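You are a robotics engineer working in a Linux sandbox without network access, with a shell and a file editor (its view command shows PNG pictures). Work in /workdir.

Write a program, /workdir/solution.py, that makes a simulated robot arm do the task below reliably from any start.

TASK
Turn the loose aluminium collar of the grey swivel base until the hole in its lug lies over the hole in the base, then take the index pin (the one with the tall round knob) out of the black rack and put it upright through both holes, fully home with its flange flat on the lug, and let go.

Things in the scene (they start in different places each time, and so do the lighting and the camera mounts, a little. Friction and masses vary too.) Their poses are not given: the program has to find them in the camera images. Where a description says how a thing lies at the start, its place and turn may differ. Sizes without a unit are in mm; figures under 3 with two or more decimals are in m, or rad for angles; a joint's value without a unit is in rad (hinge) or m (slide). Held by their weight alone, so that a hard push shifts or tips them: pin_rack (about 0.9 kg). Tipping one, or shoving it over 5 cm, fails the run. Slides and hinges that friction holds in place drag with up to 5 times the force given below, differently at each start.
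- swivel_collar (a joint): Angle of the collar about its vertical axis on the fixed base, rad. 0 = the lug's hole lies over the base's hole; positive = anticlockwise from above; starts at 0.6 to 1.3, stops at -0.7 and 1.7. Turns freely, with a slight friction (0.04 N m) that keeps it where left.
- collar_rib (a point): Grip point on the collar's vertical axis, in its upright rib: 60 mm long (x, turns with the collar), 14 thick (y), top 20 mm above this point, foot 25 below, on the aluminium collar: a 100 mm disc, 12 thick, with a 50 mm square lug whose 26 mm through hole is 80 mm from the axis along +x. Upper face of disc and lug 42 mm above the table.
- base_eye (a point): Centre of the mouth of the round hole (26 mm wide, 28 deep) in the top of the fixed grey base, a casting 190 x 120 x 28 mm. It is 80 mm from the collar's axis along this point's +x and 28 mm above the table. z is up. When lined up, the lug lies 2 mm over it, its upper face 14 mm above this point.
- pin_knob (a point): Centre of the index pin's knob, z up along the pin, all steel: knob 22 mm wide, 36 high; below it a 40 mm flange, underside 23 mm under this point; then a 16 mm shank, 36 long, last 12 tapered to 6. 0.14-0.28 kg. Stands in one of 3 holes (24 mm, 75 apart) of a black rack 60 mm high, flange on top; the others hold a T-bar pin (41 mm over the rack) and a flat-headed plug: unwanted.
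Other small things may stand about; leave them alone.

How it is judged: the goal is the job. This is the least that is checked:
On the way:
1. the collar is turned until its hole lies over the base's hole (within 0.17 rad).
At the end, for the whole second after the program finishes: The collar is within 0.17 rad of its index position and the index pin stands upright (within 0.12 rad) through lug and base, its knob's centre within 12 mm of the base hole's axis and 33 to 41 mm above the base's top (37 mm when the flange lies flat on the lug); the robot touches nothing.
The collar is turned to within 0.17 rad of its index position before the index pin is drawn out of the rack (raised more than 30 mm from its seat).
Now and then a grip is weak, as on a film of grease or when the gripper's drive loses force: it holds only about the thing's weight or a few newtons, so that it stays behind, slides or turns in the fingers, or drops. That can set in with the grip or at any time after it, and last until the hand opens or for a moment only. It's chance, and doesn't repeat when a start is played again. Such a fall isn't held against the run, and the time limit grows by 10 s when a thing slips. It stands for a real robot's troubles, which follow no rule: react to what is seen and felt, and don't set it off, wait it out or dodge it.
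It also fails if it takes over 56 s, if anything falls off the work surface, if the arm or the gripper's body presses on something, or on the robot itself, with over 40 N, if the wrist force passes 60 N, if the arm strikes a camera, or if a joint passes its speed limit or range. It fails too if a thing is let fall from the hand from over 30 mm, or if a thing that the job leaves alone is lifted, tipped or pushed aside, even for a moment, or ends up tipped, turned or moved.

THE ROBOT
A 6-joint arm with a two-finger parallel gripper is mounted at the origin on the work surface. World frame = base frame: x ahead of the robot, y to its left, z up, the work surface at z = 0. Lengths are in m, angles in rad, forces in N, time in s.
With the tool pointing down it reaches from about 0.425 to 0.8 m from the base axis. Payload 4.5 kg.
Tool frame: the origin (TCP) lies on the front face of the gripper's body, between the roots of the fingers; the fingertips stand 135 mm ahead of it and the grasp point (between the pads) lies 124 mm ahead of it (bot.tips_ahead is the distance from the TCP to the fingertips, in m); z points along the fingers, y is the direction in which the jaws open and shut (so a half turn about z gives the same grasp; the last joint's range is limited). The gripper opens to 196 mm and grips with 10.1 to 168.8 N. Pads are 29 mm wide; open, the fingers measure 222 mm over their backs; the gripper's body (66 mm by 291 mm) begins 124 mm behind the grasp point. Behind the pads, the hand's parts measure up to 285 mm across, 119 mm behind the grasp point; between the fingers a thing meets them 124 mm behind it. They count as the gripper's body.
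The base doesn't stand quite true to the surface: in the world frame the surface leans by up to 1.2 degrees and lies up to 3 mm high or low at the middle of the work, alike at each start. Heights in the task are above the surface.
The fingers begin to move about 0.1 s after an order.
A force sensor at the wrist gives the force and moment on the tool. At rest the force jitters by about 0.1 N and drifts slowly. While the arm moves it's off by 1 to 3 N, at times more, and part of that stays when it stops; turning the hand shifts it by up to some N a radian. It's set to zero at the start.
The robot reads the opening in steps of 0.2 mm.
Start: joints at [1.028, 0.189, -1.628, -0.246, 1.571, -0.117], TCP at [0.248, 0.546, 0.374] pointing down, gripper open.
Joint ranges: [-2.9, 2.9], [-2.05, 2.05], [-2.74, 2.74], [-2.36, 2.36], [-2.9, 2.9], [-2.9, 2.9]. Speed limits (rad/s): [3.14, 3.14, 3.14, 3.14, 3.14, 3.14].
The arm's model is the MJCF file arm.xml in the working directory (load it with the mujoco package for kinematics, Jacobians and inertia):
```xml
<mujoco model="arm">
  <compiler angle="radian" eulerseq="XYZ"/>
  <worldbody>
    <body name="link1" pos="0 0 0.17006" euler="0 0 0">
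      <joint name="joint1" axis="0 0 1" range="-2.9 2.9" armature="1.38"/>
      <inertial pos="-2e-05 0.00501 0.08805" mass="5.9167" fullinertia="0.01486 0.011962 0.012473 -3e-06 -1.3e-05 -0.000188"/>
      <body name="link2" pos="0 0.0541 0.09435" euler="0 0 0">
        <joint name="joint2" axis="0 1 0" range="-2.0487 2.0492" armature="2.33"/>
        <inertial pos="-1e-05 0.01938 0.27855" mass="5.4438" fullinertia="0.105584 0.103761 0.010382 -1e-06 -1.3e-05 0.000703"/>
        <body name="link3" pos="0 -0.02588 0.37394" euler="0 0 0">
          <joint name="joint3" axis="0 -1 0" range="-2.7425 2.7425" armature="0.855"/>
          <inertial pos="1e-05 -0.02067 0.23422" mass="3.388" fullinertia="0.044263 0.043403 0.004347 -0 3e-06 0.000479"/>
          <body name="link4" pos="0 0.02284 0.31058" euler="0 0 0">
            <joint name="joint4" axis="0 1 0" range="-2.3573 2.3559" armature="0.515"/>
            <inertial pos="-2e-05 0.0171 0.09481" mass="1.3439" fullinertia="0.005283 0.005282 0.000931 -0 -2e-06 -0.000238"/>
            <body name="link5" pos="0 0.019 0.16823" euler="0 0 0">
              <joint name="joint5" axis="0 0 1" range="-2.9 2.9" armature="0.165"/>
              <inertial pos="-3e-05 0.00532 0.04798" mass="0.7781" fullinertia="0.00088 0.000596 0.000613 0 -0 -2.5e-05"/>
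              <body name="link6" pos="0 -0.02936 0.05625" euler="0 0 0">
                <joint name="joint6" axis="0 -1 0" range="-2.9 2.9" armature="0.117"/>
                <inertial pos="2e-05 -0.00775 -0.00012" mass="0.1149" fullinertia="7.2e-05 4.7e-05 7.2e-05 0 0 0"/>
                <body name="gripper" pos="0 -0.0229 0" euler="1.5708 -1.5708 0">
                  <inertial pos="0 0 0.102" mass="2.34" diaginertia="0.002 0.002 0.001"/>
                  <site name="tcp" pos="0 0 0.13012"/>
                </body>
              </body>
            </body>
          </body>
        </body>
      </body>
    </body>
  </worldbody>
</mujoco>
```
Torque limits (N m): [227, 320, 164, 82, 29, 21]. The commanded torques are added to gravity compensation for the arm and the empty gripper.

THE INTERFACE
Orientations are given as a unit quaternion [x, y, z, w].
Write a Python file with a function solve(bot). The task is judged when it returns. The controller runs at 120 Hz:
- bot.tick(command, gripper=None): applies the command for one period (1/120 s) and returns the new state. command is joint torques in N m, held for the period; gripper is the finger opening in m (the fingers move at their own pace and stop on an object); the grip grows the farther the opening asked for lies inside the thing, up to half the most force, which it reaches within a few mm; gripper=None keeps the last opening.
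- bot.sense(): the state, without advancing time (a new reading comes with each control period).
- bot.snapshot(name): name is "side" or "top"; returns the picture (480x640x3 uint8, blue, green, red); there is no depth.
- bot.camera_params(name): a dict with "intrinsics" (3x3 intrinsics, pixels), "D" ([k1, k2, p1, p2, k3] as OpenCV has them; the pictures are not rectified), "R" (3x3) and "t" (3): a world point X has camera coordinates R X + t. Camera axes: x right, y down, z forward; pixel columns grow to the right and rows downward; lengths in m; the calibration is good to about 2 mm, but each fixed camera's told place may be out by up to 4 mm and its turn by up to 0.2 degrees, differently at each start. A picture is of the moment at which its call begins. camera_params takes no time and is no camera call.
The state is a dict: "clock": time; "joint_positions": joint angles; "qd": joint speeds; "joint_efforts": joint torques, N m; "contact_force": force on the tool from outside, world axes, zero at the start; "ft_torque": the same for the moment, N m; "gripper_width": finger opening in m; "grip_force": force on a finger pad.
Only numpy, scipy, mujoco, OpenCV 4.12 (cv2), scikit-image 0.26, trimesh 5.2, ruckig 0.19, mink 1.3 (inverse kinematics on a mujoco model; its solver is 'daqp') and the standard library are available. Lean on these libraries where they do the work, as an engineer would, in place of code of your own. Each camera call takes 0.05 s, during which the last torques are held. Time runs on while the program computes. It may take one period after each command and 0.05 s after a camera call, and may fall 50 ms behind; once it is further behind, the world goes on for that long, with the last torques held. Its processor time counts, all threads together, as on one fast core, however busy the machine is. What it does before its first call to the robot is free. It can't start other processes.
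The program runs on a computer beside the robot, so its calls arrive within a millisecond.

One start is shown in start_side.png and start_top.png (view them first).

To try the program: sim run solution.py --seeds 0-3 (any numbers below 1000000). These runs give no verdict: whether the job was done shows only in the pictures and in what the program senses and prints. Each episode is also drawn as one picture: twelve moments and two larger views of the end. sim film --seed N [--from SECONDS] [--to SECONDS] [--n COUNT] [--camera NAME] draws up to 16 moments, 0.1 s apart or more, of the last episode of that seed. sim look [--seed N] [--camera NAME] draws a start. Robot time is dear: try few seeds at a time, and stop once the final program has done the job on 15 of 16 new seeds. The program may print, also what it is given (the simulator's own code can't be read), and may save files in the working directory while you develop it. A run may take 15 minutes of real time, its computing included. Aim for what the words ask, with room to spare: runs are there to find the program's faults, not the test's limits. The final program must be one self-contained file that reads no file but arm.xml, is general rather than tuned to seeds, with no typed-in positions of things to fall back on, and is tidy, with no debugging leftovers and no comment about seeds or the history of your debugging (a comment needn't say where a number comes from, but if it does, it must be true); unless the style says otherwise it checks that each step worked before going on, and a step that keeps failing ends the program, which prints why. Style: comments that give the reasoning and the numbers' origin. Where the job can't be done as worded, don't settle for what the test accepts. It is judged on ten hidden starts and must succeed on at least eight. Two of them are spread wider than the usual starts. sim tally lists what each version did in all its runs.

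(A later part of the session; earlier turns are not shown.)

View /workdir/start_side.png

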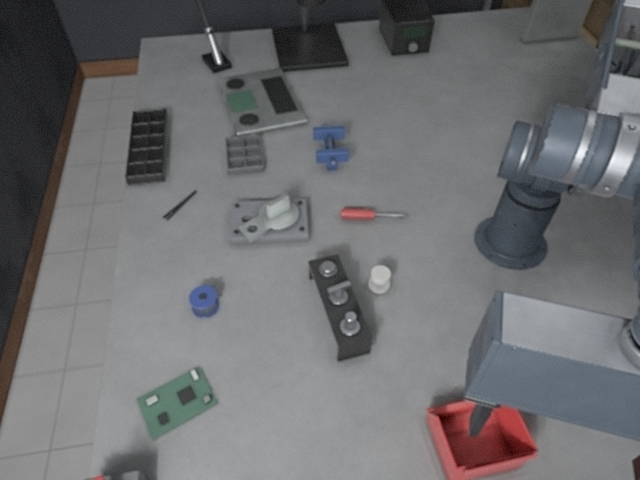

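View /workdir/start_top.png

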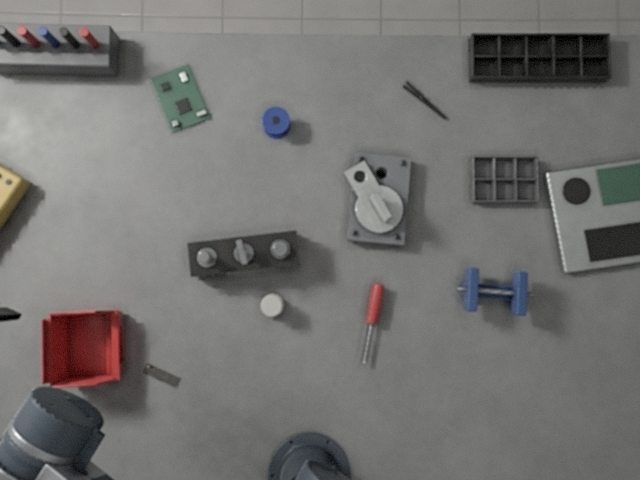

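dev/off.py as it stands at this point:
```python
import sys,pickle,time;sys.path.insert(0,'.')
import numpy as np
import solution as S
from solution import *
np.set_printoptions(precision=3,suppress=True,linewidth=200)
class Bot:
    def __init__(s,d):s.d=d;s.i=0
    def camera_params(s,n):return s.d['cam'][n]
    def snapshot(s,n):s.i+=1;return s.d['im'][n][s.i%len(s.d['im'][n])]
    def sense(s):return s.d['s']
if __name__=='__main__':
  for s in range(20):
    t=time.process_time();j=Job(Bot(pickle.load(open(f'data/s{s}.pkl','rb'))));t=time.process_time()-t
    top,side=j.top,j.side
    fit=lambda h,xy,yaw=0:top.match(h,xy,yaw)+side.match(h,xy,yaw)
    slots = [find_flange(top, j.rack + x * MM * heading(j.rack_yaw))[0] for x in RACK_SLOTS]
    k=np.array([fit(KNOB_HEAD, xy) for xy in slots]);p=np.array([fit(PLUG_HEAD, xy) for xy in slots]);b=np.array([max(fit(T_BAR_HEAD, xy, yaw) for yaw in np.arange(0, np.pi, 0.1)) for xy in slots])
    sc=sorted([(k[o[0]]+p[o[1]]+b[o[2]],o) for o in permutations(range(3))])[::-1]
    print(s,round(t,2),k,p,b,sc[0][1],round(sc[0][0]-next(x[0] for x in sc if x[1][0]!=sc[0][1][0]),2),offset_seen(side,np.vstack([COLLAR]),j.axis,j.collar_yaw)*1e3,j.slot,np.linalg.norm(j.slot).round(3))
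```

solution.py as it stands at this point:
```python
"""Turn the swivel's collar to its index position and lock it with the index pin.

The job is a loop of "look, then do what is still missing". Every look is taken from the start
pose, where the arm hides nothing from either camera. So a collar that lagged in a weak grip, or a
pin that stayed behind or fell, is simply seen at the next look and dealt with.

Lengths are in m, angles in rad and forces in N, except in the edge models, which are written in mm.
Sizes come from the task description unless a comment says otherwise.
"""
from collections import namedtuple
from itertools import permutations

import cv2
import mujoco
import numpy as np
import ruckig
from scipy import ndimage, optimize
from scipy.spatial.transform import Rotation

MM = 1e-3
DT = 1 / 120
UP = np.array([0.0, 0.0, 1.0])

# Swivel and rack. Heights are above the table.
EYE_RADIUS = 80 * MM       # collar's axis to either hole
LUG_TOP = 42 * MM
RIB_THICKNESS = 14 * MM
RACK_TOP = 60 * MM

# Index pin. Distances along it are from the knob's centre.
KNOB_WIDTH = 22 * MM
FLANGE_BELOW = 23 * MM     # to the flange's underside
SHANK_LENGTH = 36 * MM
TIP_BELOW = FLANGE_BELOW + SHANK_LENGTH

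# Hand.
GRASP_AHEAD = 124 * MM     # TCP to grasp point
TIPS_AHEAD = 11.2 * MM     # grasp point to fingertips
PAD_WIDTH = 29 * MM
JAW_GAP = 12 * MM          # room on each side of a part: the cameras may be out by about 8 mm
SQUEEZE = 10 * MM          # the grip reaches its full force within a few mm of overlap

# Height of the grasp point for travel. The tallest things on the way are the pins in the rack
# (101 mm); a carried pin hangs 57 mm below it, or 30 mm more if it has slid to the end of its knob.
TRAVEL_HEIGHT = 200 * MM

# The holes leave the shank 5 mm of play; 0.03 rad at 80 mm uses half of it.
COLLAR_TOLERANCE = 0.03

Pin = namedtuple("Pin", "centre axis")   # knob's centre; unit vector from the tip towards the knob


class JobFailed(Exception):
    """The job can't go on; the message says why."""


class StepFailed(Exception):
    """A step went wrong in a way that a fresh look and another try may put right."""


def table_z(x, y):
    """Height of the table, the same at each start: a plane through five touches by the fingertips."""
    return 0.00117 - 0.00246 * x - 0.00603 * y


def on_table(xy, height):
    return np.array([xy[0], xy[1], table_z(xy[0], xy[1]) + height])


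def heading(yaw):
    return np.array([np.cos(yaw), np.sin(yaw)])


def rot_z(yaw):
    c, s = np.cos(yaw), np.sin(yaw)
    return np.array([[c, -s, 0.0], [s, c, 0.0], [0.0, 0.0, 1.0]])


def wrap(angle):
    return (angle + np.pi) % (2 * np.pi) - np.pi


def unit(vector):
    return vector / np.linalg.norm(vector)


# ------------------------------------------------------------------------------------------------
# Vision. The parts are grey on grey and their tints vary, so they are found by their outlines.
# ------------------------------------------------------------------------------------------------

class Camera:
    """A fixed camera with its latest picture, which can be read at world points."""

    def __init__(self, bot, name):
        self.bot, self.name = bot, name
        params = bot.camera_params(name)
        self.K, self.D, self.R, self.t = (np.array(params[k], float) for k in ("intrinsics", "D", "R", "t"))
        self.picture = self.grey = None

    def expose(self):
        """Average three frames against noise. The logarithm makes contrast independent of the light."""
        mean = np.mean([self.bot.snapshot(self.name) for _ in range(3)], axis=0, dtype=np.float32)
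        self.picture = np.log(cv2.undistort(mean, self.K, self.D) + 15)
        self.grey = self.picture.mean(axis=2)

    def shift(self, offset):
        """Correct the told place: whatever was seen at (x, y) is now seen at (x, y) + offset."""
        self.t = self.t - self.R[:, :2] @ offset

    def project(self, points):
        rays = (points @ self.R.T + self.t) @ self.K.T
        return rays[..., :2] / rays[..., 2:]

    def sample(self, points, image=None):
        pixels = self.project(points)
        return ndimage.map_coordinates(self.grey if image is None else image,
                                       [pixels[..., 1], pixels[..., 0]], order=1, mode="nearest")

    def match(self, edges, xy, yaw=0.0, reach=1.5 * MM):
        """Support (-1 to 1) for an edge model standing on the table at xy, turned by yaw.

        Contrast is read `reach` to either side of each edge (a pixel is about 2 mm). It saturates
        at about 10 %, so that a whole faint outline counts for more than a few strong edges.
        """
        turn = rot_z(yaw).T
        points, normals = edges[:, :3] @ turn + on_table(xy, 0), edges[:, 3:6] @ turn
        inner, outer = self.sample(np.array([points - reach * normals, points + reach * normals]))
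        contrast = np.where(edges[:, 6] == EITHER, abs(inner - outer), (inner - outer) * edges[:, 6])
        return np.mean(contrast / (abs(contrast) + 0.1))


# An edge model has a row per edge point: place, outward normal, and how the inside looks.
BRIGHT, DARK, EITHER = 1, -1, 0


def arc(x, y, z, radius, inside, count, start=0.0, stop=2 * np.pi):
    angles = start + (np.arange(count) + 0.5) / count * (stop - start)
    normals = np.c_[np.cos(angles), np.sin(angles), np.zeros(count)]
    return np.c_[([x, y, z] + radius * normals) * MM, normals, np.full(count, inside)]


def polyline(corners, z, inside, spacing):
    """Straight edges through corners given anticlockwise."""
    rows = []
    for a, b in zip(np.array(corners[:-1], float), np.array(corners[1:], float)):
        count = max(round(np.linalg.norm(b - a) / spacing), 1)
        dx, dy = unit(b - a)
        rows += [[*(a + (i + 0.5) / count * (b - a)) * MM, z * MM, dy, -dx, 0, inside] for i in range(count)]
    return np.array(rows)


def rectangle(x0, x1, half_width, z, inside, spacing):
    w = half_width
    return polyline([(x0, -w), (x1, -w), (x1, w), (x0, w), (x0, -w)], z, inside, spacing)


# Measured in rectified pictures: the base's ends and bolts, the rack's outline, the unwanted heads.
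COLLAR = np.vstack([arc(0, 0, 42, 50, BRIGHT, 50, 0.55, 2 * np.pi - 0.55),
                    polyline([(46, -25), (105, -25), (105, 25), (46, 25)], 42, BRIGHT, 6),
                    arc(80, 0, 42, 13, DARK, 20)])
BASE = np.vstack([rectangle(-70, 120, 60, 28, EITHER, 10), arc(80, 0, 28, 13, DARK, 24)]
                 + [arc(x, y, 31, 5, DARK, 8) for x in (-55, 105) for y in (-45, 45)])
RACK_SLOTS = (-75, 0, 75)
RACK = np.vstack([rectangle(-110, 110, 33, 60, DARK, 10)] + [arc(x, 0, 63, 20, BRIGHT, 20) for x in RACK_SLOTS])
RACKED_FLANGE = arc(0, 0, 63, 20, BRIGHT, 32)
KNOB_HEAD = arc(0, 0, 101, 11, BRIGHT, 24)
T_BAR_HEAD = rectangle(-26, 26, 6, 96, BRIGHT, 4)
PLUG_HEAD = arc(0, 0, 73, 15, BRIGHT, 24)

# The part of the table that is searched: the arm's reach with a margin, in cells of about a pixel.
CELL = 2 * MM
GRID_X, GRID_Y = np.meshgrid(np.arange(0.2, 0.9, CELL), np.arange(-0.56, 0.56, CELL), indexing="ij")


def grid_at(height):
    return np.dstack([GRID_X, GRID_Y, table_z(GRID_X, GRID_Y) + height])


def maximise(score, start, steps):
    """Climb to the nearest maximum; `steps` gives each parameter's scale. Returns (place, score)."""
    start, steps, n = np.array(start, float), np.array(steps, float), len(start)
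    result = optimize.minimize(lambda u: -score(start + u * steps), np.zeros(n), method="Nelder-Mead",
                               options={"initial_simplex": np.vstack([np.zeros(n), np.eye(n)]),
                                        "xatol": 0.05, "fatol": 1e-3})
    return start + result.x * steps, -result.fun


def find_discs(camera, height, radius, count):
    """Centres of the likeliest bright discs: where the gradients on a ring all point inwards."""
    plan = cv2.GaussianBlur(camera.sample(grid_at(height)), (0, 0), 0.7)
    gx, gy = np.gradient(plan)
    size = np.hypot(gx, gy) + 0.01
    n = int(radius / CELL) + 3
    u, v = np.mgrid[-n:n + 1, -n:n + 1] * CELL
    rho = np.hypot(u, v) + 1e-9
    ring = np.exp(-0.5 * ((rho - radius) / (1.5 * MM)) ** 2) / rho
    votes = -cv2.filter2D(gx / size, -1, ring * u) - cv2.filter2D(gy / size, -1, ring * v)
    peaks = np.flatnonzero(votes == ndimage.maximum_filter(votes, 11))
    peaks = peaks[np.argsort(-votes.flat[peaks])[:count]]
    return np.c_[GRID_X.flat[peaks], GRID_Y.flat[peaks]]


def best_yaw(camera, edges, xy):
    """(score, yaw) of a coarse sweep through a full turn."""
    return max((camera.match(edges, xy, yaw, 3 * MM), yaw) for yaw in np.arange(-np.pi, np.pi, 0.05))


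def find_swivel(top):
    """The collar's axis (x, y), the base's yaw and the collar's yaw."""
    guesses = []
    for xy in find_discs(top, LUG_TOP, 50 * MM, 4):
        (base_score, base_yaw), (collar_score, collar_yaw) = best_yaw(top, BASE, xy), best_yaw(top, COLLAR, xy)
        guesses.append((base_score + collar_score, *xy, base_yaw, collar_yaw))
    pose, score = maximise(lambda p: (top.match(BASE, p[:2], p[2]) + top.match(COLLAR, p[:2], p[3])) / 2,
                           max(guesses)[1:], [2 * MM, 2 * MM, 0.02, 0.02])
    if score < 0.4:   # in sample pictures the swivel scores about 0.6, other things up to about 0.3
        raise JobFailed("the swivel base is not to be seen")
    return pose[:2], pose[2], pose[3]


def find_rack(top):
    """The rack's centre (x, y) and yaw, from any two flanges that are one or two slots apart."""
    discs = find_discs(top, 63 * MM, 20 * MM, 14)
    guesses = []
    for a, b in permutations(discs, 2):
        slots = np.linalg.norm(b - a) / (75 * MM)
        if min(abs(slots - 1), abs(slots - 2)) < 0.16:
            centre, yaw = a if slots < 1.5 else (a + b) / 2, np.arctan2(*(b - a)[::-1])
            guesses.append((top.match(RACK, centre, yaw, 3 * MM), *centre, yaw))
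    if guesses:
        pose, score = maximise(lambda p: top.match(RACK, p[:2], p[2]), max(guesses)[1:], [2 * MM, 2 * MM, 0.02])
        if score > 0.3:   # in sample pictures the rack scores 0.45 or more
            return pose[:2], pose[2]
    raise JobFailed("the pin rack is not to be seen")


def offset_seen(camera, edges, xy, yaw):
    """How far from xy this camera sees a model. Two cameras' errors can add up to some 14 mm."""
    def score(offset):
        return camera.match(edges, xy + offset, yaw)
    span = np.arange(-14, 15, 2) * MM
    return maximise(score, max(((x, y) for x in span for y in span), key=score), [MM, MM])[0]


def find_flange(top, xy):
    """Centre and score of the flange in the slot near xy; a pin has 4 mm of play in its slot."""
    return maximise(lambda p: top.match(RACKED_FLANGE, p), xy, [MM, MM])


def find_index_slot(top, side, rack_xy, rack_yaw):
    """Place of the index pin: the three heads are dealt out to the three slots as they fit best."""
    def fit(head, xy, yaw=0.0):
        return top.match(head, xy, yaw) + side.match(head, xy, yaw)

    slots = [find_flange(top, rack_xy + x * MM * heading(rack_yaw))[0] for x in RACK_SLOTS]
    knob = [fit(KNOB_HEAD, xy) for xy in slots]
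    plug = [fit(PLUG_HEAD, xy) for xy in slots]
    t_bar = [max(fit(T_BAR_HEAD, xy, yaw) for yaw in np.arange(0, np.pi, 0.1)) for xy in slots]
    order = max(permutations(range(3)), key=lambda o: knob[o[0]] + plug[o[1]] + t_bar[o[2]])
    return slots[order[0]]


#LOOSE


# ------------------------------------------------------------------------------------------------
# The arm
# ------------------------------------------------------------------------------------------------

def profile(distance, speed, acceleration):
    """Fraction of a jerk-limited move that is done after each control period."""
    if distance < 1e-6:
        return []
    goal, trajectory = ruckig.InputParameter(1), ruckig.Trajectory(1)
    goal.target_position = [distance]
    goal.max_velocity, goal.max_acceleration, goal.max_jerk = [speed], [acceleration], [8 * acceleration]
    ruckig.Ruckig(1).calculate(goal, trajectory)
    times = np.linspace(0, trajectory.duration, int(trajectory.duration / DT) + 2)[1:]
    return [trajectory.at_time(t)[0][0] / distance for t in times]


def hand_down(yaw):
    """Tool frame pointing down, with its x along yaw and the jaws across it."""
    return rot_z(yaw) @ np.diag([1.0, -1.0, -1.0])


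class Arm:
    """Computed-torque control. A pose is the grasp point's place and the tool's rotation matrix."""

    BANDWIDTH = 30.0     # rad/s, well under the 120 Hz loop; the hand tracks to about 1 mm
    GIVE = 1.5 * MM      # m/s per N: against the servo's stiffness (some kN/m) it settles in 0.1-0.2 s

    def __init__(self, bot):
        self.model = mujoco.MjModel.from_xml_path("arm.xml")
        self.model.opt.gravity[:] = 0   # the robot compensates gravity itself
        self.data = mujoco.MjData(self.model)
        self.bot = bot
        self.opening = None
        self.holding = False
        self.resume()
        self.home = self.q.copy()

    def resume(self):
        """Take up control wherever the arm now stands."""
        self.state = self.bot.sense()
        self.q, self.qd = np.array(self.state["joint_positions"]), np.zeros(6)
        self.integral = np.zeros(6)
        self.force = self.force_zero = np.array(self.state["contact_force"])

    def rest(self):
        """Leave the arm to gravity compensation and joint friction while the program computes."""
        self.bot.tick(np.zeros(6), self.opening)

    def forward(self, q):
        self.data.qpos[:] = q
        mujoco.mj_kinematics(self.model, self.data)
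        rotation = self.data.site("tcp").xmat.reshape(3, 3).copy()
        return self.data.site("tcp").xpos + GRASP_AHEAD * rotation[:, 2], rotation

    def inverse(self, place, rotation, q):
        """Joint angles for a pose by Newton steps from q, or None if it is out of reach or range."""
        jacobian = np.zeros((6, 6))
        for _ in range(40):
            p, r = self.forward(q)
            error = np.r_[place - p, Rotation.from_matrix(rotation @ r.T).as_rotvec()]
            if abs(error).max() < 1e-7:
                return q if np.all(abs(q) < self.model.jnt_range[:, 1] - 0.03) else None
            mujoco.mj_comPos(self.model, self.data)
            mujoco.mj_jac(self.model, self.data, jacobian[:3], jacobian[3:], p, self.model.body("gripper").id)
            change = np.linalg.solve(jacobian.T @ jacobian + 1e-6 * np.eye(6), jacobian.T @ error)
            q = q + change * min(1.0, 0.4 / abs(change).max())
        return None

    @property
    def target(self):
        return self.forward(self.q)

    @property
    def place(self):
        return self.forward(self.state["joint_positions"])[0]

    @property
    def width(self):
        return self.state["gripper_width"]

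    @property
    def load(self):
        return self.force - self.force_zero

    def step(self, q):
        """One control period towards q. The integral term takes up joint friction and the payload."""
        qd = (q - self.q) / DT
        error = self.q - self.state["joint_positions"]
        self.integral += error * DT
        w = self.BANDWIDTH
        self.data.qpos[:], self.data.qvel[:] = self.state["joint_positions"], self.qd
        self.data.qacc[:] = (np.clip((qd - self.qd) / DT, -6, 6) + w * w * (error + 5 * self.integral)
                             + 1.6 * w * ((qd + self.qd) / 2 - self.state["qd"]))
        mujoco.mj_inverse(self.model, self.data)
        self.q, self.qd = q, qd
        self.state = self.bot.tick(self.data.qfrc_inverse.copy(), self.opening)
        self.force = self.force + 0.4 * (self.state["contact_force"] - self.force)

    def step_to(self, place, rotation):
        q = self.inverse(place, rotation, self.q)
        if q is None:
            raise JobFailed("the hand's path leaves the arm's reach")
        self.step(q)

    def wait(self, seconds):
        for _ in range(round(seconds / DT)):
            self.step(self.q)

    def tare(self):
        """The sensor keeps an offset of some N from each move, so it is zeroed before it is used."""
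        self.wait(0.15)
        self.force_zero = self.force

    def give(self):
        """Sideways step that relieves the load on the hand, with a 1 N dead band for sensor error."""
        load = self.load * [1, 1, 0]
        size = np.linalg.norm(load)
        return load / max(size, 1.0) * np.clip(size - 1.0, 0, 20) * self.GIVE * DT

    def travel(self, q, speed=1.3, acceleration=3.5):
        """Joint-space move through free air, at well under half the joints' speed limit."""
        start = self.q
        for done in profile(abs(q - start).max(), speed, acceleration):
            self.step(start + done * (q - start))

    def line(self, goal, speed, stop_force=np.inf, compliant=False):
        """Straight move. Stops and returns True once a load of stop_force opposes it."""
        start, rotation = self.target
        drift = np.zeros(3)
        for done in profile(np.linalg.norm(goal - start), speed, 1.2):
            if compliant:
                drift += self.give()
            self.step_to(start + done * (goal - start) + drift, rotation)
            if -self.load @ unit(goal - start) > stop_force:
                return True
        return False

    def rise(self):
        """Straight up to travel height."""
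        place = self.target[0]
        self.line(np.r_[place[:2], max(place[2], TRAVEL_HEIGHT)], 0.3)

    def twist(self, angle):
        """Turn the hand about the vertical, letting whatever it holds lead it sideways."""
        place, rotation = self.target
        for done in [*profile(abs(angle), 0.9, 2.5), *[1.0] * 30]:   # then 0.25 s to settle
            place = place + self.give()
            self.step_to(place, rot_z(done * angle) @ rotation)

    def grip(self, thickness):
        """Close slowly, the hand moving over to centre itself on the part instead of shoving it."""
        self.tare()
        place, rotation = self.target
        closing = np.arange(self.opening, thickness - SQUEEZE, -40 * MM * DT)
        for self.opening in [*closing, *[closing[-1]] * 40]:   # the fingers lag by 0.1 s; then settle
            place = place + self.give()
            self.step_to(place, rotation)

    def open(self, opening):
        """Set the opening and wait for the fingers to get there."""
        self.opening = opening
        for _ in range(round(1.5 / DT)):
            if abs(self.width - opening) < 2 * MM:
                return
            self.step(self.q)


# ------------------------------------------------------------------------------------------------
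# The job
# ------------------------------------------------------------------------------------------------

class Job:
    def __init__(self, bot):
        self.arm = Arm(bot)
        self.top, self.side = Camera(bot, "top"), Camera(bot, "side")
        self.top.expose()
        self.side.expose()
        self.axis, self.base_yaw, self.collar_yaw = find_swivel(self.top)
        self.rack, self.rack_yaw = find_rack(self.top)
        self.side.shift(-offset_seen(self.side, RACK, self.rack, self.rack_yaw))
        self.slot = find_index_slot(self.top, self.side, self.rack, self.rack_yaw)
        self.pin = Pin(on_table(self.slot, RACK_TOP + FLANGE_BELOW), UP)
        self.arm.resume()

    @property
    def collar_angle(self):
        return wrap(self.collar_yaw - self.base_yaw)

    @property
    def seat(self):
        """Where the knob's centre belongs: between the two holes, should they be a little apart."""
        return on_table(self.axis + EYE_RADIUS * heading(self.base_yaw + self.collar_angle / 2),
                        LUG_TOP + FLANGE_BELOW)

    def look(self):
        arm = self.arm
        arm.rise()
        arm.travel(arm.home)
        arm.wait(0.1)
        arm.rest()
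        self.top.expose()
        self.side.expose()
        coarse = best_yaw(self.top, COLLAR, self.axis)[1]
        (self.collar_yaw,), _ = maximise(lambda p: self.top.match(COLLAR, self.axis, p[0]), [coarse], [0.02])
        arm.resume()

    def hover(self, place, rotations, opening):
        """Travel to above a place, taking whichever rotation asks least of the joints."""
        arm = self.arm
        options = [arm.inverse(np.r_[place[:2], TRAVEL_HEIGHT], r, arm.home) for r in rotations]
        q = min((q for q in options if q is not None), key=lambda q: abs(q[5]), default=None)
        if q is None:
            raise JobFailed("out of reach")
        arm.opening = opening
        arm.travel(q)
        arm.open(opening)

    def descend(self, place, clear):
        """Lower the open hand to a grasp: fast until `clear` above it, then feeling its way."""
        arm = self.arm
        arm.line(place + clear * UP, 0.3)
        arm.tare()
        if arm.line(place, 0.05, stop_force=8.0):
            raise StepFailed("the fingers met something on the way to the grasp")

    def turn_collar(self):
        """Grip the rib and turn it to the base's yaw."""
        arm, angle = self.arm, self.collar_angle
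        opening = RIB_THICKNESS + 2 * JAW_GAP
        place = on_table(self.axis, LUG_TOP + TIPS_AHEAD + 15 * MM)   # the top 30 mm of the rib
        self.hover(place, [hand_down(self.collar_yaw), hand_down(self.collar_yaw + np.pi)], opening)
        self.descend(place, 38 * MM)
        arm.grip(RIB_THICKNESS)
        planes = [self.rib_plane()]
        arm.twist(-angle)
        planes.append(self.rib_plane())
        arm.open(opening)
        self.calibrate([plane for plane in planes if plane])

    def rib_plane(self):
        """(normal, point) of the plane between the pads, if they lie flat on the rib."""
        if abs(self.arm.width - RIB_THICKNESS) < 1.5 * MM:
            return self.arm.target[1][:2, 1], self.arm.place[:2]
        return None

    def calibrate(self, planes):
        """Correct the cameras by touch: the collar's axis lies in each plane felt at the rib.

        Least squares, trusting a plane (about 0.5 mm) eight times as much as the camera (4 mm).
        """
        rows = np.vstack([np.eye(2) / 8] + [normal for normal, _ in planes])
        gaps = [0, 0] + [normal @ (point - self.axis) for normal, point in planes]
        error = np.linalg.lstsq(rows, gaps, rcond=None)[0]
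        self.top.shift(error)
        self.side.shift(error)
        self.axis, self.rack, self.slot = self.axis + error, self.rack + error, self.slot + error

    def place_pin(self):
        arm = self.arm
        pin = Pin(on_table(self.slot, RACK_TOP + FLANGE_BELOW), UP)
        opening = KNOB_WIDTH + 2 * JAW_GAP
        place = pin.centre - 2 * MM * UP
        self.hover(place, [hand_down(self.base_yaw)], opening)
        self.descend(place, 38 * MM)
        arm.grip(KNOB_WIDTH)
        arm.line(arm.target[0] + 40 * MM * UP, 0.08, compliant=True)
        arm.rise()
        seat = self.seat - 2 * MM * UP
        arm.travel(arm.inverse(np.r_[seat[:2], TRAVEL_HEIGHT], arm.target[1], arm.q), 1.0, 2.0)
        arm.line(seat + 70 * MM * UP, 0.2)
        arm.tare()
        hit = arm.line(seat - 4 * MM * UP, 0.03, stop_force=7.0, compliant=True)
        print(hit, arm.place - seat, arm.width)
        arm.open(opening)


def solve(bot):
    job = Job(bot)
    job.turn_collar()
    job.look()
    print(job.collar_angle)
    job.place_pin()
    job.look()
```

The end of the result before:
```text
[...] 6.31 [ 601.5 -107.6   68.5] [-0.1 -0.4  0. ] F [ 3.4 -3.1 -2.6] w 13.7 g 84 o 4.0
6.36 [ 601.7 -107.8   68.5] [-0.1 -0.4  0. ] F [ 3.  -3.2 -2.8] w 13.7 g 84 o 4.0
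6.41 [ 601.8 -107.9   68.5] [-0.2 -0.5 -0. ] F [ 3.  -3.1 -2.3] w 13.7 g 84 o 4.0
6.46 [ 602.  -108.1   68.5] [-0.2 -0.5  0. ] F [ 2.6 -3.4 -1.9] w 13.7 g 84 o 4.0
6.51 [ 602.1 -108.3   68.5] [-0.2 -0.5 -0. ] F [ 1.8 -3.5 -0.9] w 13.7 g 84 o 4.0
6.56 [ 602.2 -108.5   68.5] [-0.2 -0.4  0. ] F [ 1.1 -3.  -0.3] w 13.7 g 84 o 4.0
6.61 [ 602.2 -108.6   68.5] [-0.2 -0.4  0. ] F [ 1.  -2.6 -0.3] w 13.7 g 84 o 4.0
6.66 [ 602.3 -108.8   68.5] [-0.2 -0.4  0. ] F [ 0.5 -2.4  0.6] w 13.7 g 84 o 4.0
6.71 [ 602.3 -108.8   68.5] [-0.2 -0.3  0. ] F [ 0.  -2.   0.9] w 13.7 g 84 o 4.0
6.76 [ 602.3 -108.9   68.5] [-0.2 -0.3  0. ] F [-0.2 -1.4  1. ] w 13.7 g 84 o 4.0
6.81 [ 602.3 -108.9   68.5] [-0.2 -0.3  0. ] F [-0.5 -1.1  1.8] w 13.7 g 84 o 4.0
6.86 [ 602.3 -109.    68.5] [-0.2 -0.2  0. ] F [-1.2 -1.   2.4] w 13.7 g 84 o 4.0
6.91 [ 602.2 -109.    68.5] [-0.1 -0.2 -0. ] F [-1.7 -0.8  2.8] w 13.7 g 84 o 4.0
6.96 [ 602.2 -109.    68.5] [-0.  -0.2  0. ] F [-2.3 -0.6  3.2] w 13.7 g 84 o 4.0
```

```bash
cd /workdir; cat > dev/drop_tail.py <<'E'

import pickle,time
def solve(bot):
    j=Job(bot);arm=j.arm
    d={'s':bot.sense(),'cam':{n:bot.camera_params(n) for n in('top','side')}}
    shot=lambda:{n:[bot.snapshot(n) for _ in range(3)] for n in('top','side')}
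    d['im']=shot();arm.resume()
    rng=np.random.default_rng(int(j.axis[0]*1e6))
    place=j.pin.centre-2*MM*UP
    j.hover(place,[hand_down(j.base_yaw)],.046);j.descend(place,.038);arm.grip(KNOB_WIDTH)
    arm.line(arm.target[0]+.04*UP,.08,compliant=True);arm.rise()
    q=arm.inverse(np.r_[j.seat[:2],TRAVEL_HEIGHT],arm.target[1],arm.q);q0=arm.q
    pr=profile(abs(q-q0).max(),1,2);k=int(rng.uniform(.1,.85)*len(pr));print('drop at',k/len(pr))
    for i,u in enumerate(pr):
        if i==k:arm.opening=.03
        arm.step(q0+u*(q-q0))
    arm.travel(arm.home);arm.wait(.1);arm.rest()
    d['after']=[shot()];arm.resume();arm.wait(1);arm.rest();d['after'].append(shot())
    pickle.dump(d,open(f'data/drop_{time.time_ns()}.pkl','wb'))
E
cat solution.py dev/drop_tail.py > droptest.py; sim run droptest.py --seeds 2-9 | grep -v peaks
cat > dev/dv.py <<'E'
import glob,pickle,cv2,numpy as np
rows=[]
for f in sorted(glob.glob('data/drop_*.pkl')):
    d=pickle.load(open(f,'rb'));r=[]
    for n,(x,y) in(('top',(130,110)),('side',(170,160))):
        a=np.mean(d['im'][n],0);b=np.mean(d['after'][0][n],0);c=np.mean(d['after'][1][n],0)
        r+=[i[y:y+240,x:x+320] for i in(b*1.3,128+3*(b-a),128+3*(c-b))]
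    rows.append(np.hstack(r))
cv2.imwrite('/tmp/a.png',np.clip(np.vstack(rows),0,255).astype(np.uint8))
E
python dev/dv.py
```

View /tmp/a.png

```text
seed 2: ran (11.9 s, 0.11 s of it while the program computed)
  printed:
    drop at 0.40145985401459855
seed 3: ran (12.12 s, 0.11 s of it while the program computed)
  printed:
    drop at 0.3413173652694611
seed 4: ran (12.37 s, 0.19 s of it while the program computed)
  printed:
    drop at 0.7396449704142012
seed 5: ran (11.83 s, 0.12 s of it while the program computed)
  printed:
    drop at 0.6986301369863014
seed 6: ran (12.22 s, 0.09 s of it while the program computed)
  printed:
    drop at 0.2696629213483146
seed 7: ran (12.17 s, 0.2 s of it while the program computed)
  printed:
    drop at 0.66
seed 8: ran (12.03 s, 0.07 s of it while the program computed)
  printed:
    drop at 0.8027210884353742
seed 9: ran (11.87 s, 0.08 s of it while the program computed)
  printed:
    drop at 0.42138364779874216
seed 2 drawn, picture: /workdir/pics/film_31_2.png
seed 3 drawn, picture: /workdir/pics/film_31_3.png
seed 4 drawn, picture: /workdir/pics/film_31_4.png
seed 5 drawn, picture: /workdir/pics/film_31_5.png
seed 6 drawn, picture: /workdir/pics/film_31_6.png
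seed 7 drawn, picture: /workdir/pics/film_31_7.png
seed 8 drawn, picture: /workdir/pics/film_31_8.png
seed 9 drawn, picture: /workdir/pics/film_31_9.png
8 run
```

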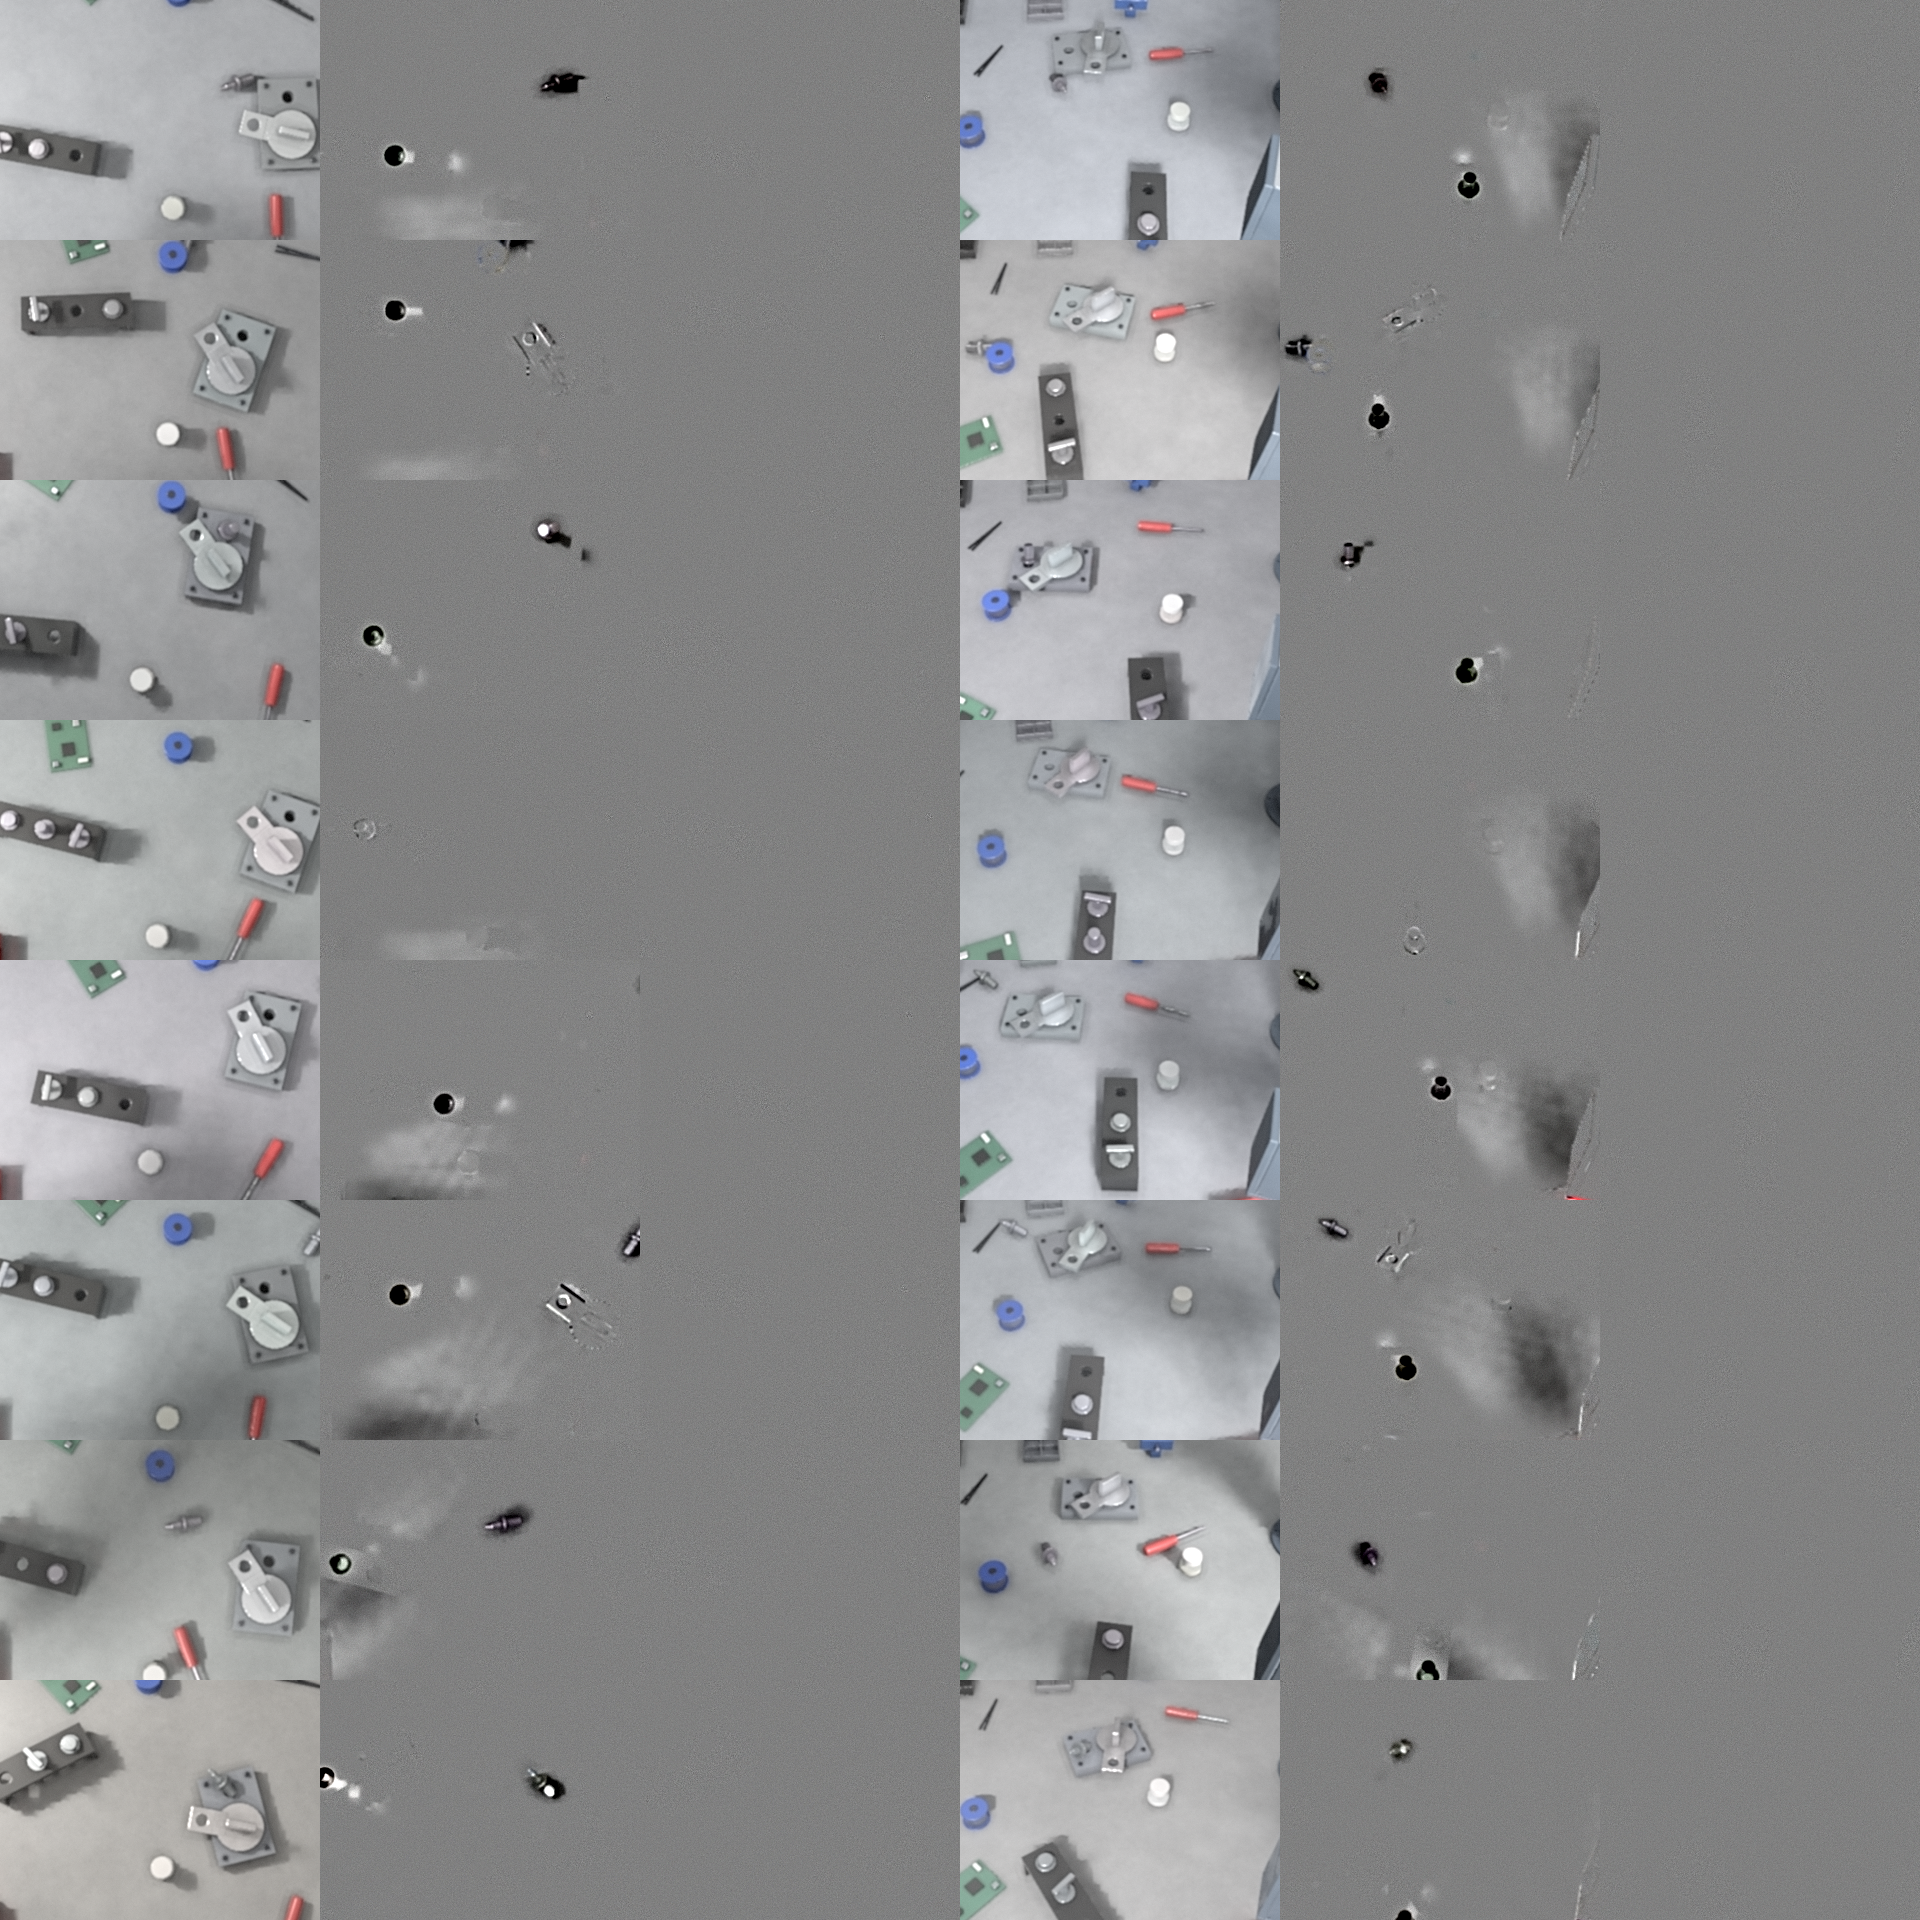

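```bash
cd /workdir; cat > dev/loose.txt <<'E'
# The pin's profile in mm, as (place along the axis from the knob's centre, radius).
PIN_PROFILE = np.array([(-59, 3), (-47, 8), (-23.01, 8), (-23, 20), (-18, 20), (-17.99, 11), (18, 11)])

# On a flat surface the pin lies on its flange's rim and its knob's end (its centre of mass is in
# the knob), so the tip points up by atan(9 / 36) and the knob's centre is 15 mm off the surface.
LYING_TILT = np.pi / 2 + np.arctan(9 / 36)
LYING_HEIGHT = 15 * MM


def pin_outline(view_angle):
    """The pin's edges seen from view_angle off its axis: rows of place, normal and visibility.

    Coordinates: along the axis as it is seen, across it, and towards the camera.
    """
    axis = np.array([np.sin(view_angle), 0, np.cos(view_angle)])
    across = np.array([0.0, 1.0, 0.0])
    points, normals = [], []
    for along in (-57, -52, -46, -41, -36, -31, -26, -14, -9, -4, 1, 6, 11, 16):
        for side in (across, -across):
            points.append(along * axis + np.interp(along, *PIN_PROFILE.T) * side)
            normals.append(side)
    for along, radius, count in ((-59, 3, 4), (-23, 20, 20), (-18, 20, 20), (18, 11, 14)):
        for angle in (np.arange(count) + 0.5) / count * 2 * np.pi:
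            radial = np.cos(angle) * across + np.sin(angle) * np.cross(across, axis)
            points.append(along * axis + radius * radial)
            normals.append(unit(np.cross(np.cross(axis, radial), UP)))
    points = np.array(points)
    rays = points[:, None] + np.arange(1.5, 80, 1.5)[:, None] * UP
    along = rays @ axis
    radius = np.linalg.norm(rays - along[..., None] * axis, axis=2)
    hidden = np.any(radius < np.interp(along, *PIN_PROFILE.T, left=0, right=0) - 0.5, axis=1)
    return np.c_[points * MM, normals, ~hidden]


PIN_OUTLINES = np.array([pin_outline(angle) for angle in np.radians(np.arange(0.5, 180))])


class PinFinder:
    """Finds the pin out of its rack: its outline is fitted to what has changed in both pictures."""

    def __init__(self, cameras, earlier_pictures):
        self.views = []
        for camera, earlier in zip(cameras, earlier_pictures):
            change = camera.picture - earlier
            change -= cv2.blur(change, (61, 61))   # broad, soft changes are light and shade
            change = np.linalg.norm(cv2.GaussianBlur(change, (0, 0), 1.2), axis=2)
            self.views.append((camera, np.clip((change - 0.03) / 0.07, 0, 1)))   # noise is under 0.03

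    @staticmethod
    def pins(poses):
        """Centres and axes for columns of (x, y, height, tilt, direction of the tilt)."""
        x, y, height, tilt, yaw = poses
        return (np.c_[x, y, table_z(x, y) + height],
                np.c_[np.sin(tilt) * np.cos(yaw), np.sin(tilt) * np.sin(yaw), np.cos(tilt)])

    def score(self, poses):
        """Mean support (0 to 1) for each pose: edges in the right direction, in changed places."""
        centres, axes = self.pins(poses)
        total = 0
        for camera, changed in self.views:
            towards = -camera.R.T @ camera.t - centres
            towards /= np.linalg.norm(towards, axis=1, keepdims=True)
            across = np.cross(towards, axes)
            across /= np.linalg.norm(across, axis=1, keepdims=True) + 1e-12
            frames = np.stack([np.cross(across, towards), across, towards], axis=1)
            view_angle = np.degrees(np.arccos(np.clip(np.sum(axes * towards, axis=1), -0.9999, 1)))
            outline = PIN_OUTLINES[view_angle.astype(int)]
            points = centres[:, None] + outline[..., :3] @ frames
            reach = 1.5 * MM * outline[..., 3:6] @ frames
            contrast = abs(camera.sample(points + reach) - camera.sample(points - reach))
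            support = contrast / (contrast + 0.1) * camera.sample(points, changed)
            total += np.average(support, axis=1, weights=outline[..., 6]) / len(self.views)
        return total

    def fit(self, xy, radius, heights, tilts, size):
        """(score, Pin) of the best pose within the given bounds; `size` is the search's population."""
        bounds = [(xy[0] - radius, xy[0] + radius), (xy[1] - radius, xy[1] + radius), heights, tilts, (-3.6, 3.6)]
        result = optimize.differential_evolution(
            lambda poses: -self.score(poses), bounds, popsize=size // 5, maxiter=45, strategy="randtobest1bin",
            vectorized=True, updating="deferred", polish=False, seed=0)
        centres, axes = self.pins(result.x)
        return -result.fun, Pin(centres[0], axes[0])

    def spots(self, count):
        """Places where the top picture has changed most, on the scale of a pin."""
        top, changed = self.views[0]
        amount = cv2.GaussianBlur(top.sample(grid_at(30 * MM), changed), (0, 0), 12 * MM / CELL)
        peaks = np.flatnonzero((amount == ndimage.maximum_filter(amount, 25)) & (amount > 0.25))
        peaks = peaks[np.argsort(-amount.flat[peaks])[:count]]
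        return np.c_[GRID_X.flat[peaks], GRID_Y.flat[peaks]]
E
python - <<'E'
s=open('solution.py').read()
s=s.replace('#LOOSE\n',open('dev/loose.txt').read())
s=s.replace("""        self.pin = Pin(on""","""        self.side.shift(-offset_seen(self.side, BASE, self.axis, self.base_yaw) / 2)
        self.pin = Pin(on""")
open('solution.py','w').write(s)
E
cat > dev/lo.py <<'E'
import sys;sys.path.insert(0,'dev')
from off import *
import glob
def draw(c,pin):
    uv=c.project(pin.centre);im=np.clip(1.3*np.exp(c.picture),0,255).astype(np.uint8)
    k=4;x0,y0=(uv-35).astype(int);im=cv2.resize(cv2.getRectSubPix(im,(70,70),(float(x0+34.5),float(y0+34.5))),None,fx=k,fy=k,interpolation=cv2.INTER_CUBIC)
    t=unit(-c.R.T@c.t-pin.centre);a=unit(np.cross(t,pin.axis));o=PIN_OUTLINES[int(np.degrees(np.arccos(t@pin.axis)))]
    for p in c.project(pin.centre+o[o[:,6]>0,:3]@np.array([np.cross(a,t),a,t])): cv2.circle(im,tuple(((p-[x0,y0]+.5)*k).astype(int).tolist()),1,(0,0,255),-1)
    return im
if __name__=='__main__':
  rows=[]
  for f in sorted(glob.glob('data/drop_*.pkl')):
    d=pickle.load(open(f,'rb'));b=Bot(d);j=Job(b);ref=[j.top.picture,j.side.picture]
    d['im']=d['after'][0];j.top.expose();j.side.expose()
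    t=time.process_time();F=PinFinder([j.top,j.side],ref);A=[];B=[]
    for xy in F.spots(4):
        A.append(F.fit(xy,.035,(.0145,.0155),(LYING_TILT-.01,LYING_TILT+.01),60));B.append(F.fit(xy,.035,(.012,.1),(0,2.1),120))
    print(f[-8:],round(time.process_time()-t,2),np.array([a[0] for a in A]),np.array([a[0] for a in B]),'flange',find_flange(j.top,j.slot)[1])
    if A:
        a=max(A,key=lambda a:a[0])[1];b=max(B,key=lambda a:a[0])[1];print('    ',a,b)
        rows.append(np.hstack([draw(c,p) for p in(a,b) for c in(j.top,j.side)]))
  cv2.imwrite('/tmp/a.png',np.vstack(rows))
E
python dev/lo.py
```

View /tmp/a.png

```text
5462.pkl 1.75 [0.266 0.475 0.38  0.477] [0.381 0.477 0.44  0.478] flange 0.16398850674531756
     Pin(centre=array([ 0.6  , -0.107,  0.015]), axis=array([ 0.438, -0.863, -0.25 ])) Pin(centre=array([ 0.598, -0.109,  0.013]), axis=array([0.191, 0.234, 0.953]))
9794.pkl 2.24 [0.402 0.279 0.232 0.09 ] [0.432 0.418 0.382 0.137] flange 0.23871065957767743
     Pin(centre=array([ 0.819, -0.016,  0.014]), axis=array([ 0.954, -0.176, -0.244])) Pin(centre=array([ 0.823, -0.029,  0.014]), axis=array([-0.166,  0.272,  0.948]))
2038.pkl 1.44 [0.416 0.255 0.293 0.182] [0.447 0.352 0.32  0.196] flange 0.20072242896413967
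     Pin(centre=array([ 0.651, -0.132,  0.016]), axis=array([-0.386, -0.892, -0.234])) Pin(centre=array([ 0.662, -0.089,  0.063]), axis=array([-0.042,  0.163,  0.986]))
5078.pkl 1.7 [0.165 0.058 0.025] [0.346 0.119 0.03 ] flange 0.7640485004535535
     Pin(centre=array([0.567, 0.317, 0.013]), axis=array([ 0.859,  0.451, -0.243])) Pin(centre=array([0.548, 0.298, 0.083]), axis=array([ 0.047, -0.075,  0.996]))
9249.pkl 1.47 [0.273 0.428 0.11  0.113] [0.394 0.434 0.117 0.144] flange 0.17477397500393627
     Pin(centre=array([ 0.77 , -0.313,  0.016]), axis=array([ 0.664, -0.706, -0.246])) Pin(centre=array([ 0.751, -0.291,  0.019]), axis=array([0.001, 0.229, 0.973]))
2135.pkl 1.5 [0.236 0.327 0.083 0.313] [0.376 0.366 0.089 0.442] flange 0.1249896204696514
     Pin(centre=array([ 0.723, -0.303,  0.016]), axis=array([ 0.775, -0.582, -0.248])) Pin(centre=array([ 0.567, -0.141,  0.029]), axis=array([-0.092,  0.45 ,  0.888]))
0726.pkl 1.41 [0.419 0.222 0.239 0.244] [0.396 0.248 0.381 0.374] flange 0.18640350425135443
     Pin(centre=array([ 0.615, -0.024,  0.014]), axis=array([ 0.165, -0.955, -0.247])) Pin(centre=array([ 0.62 , -0.023,  0.017]), axis=array([-0.064,  0.075,  0.995]))
1104.pkl 0.98 [0.318 0.251 0.156] [0.389 0.349 0.24 ] flange 0.07303231809942601
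     Pin(centre=array([ 0.557, -0.108,  0.015]), axis=array([-0.6  , -0.763, -0.242])) Pin(centre=array([ 0.556, -0.101,  0.036]), axis=array([-0.117,  0.559,  0.821]))
```

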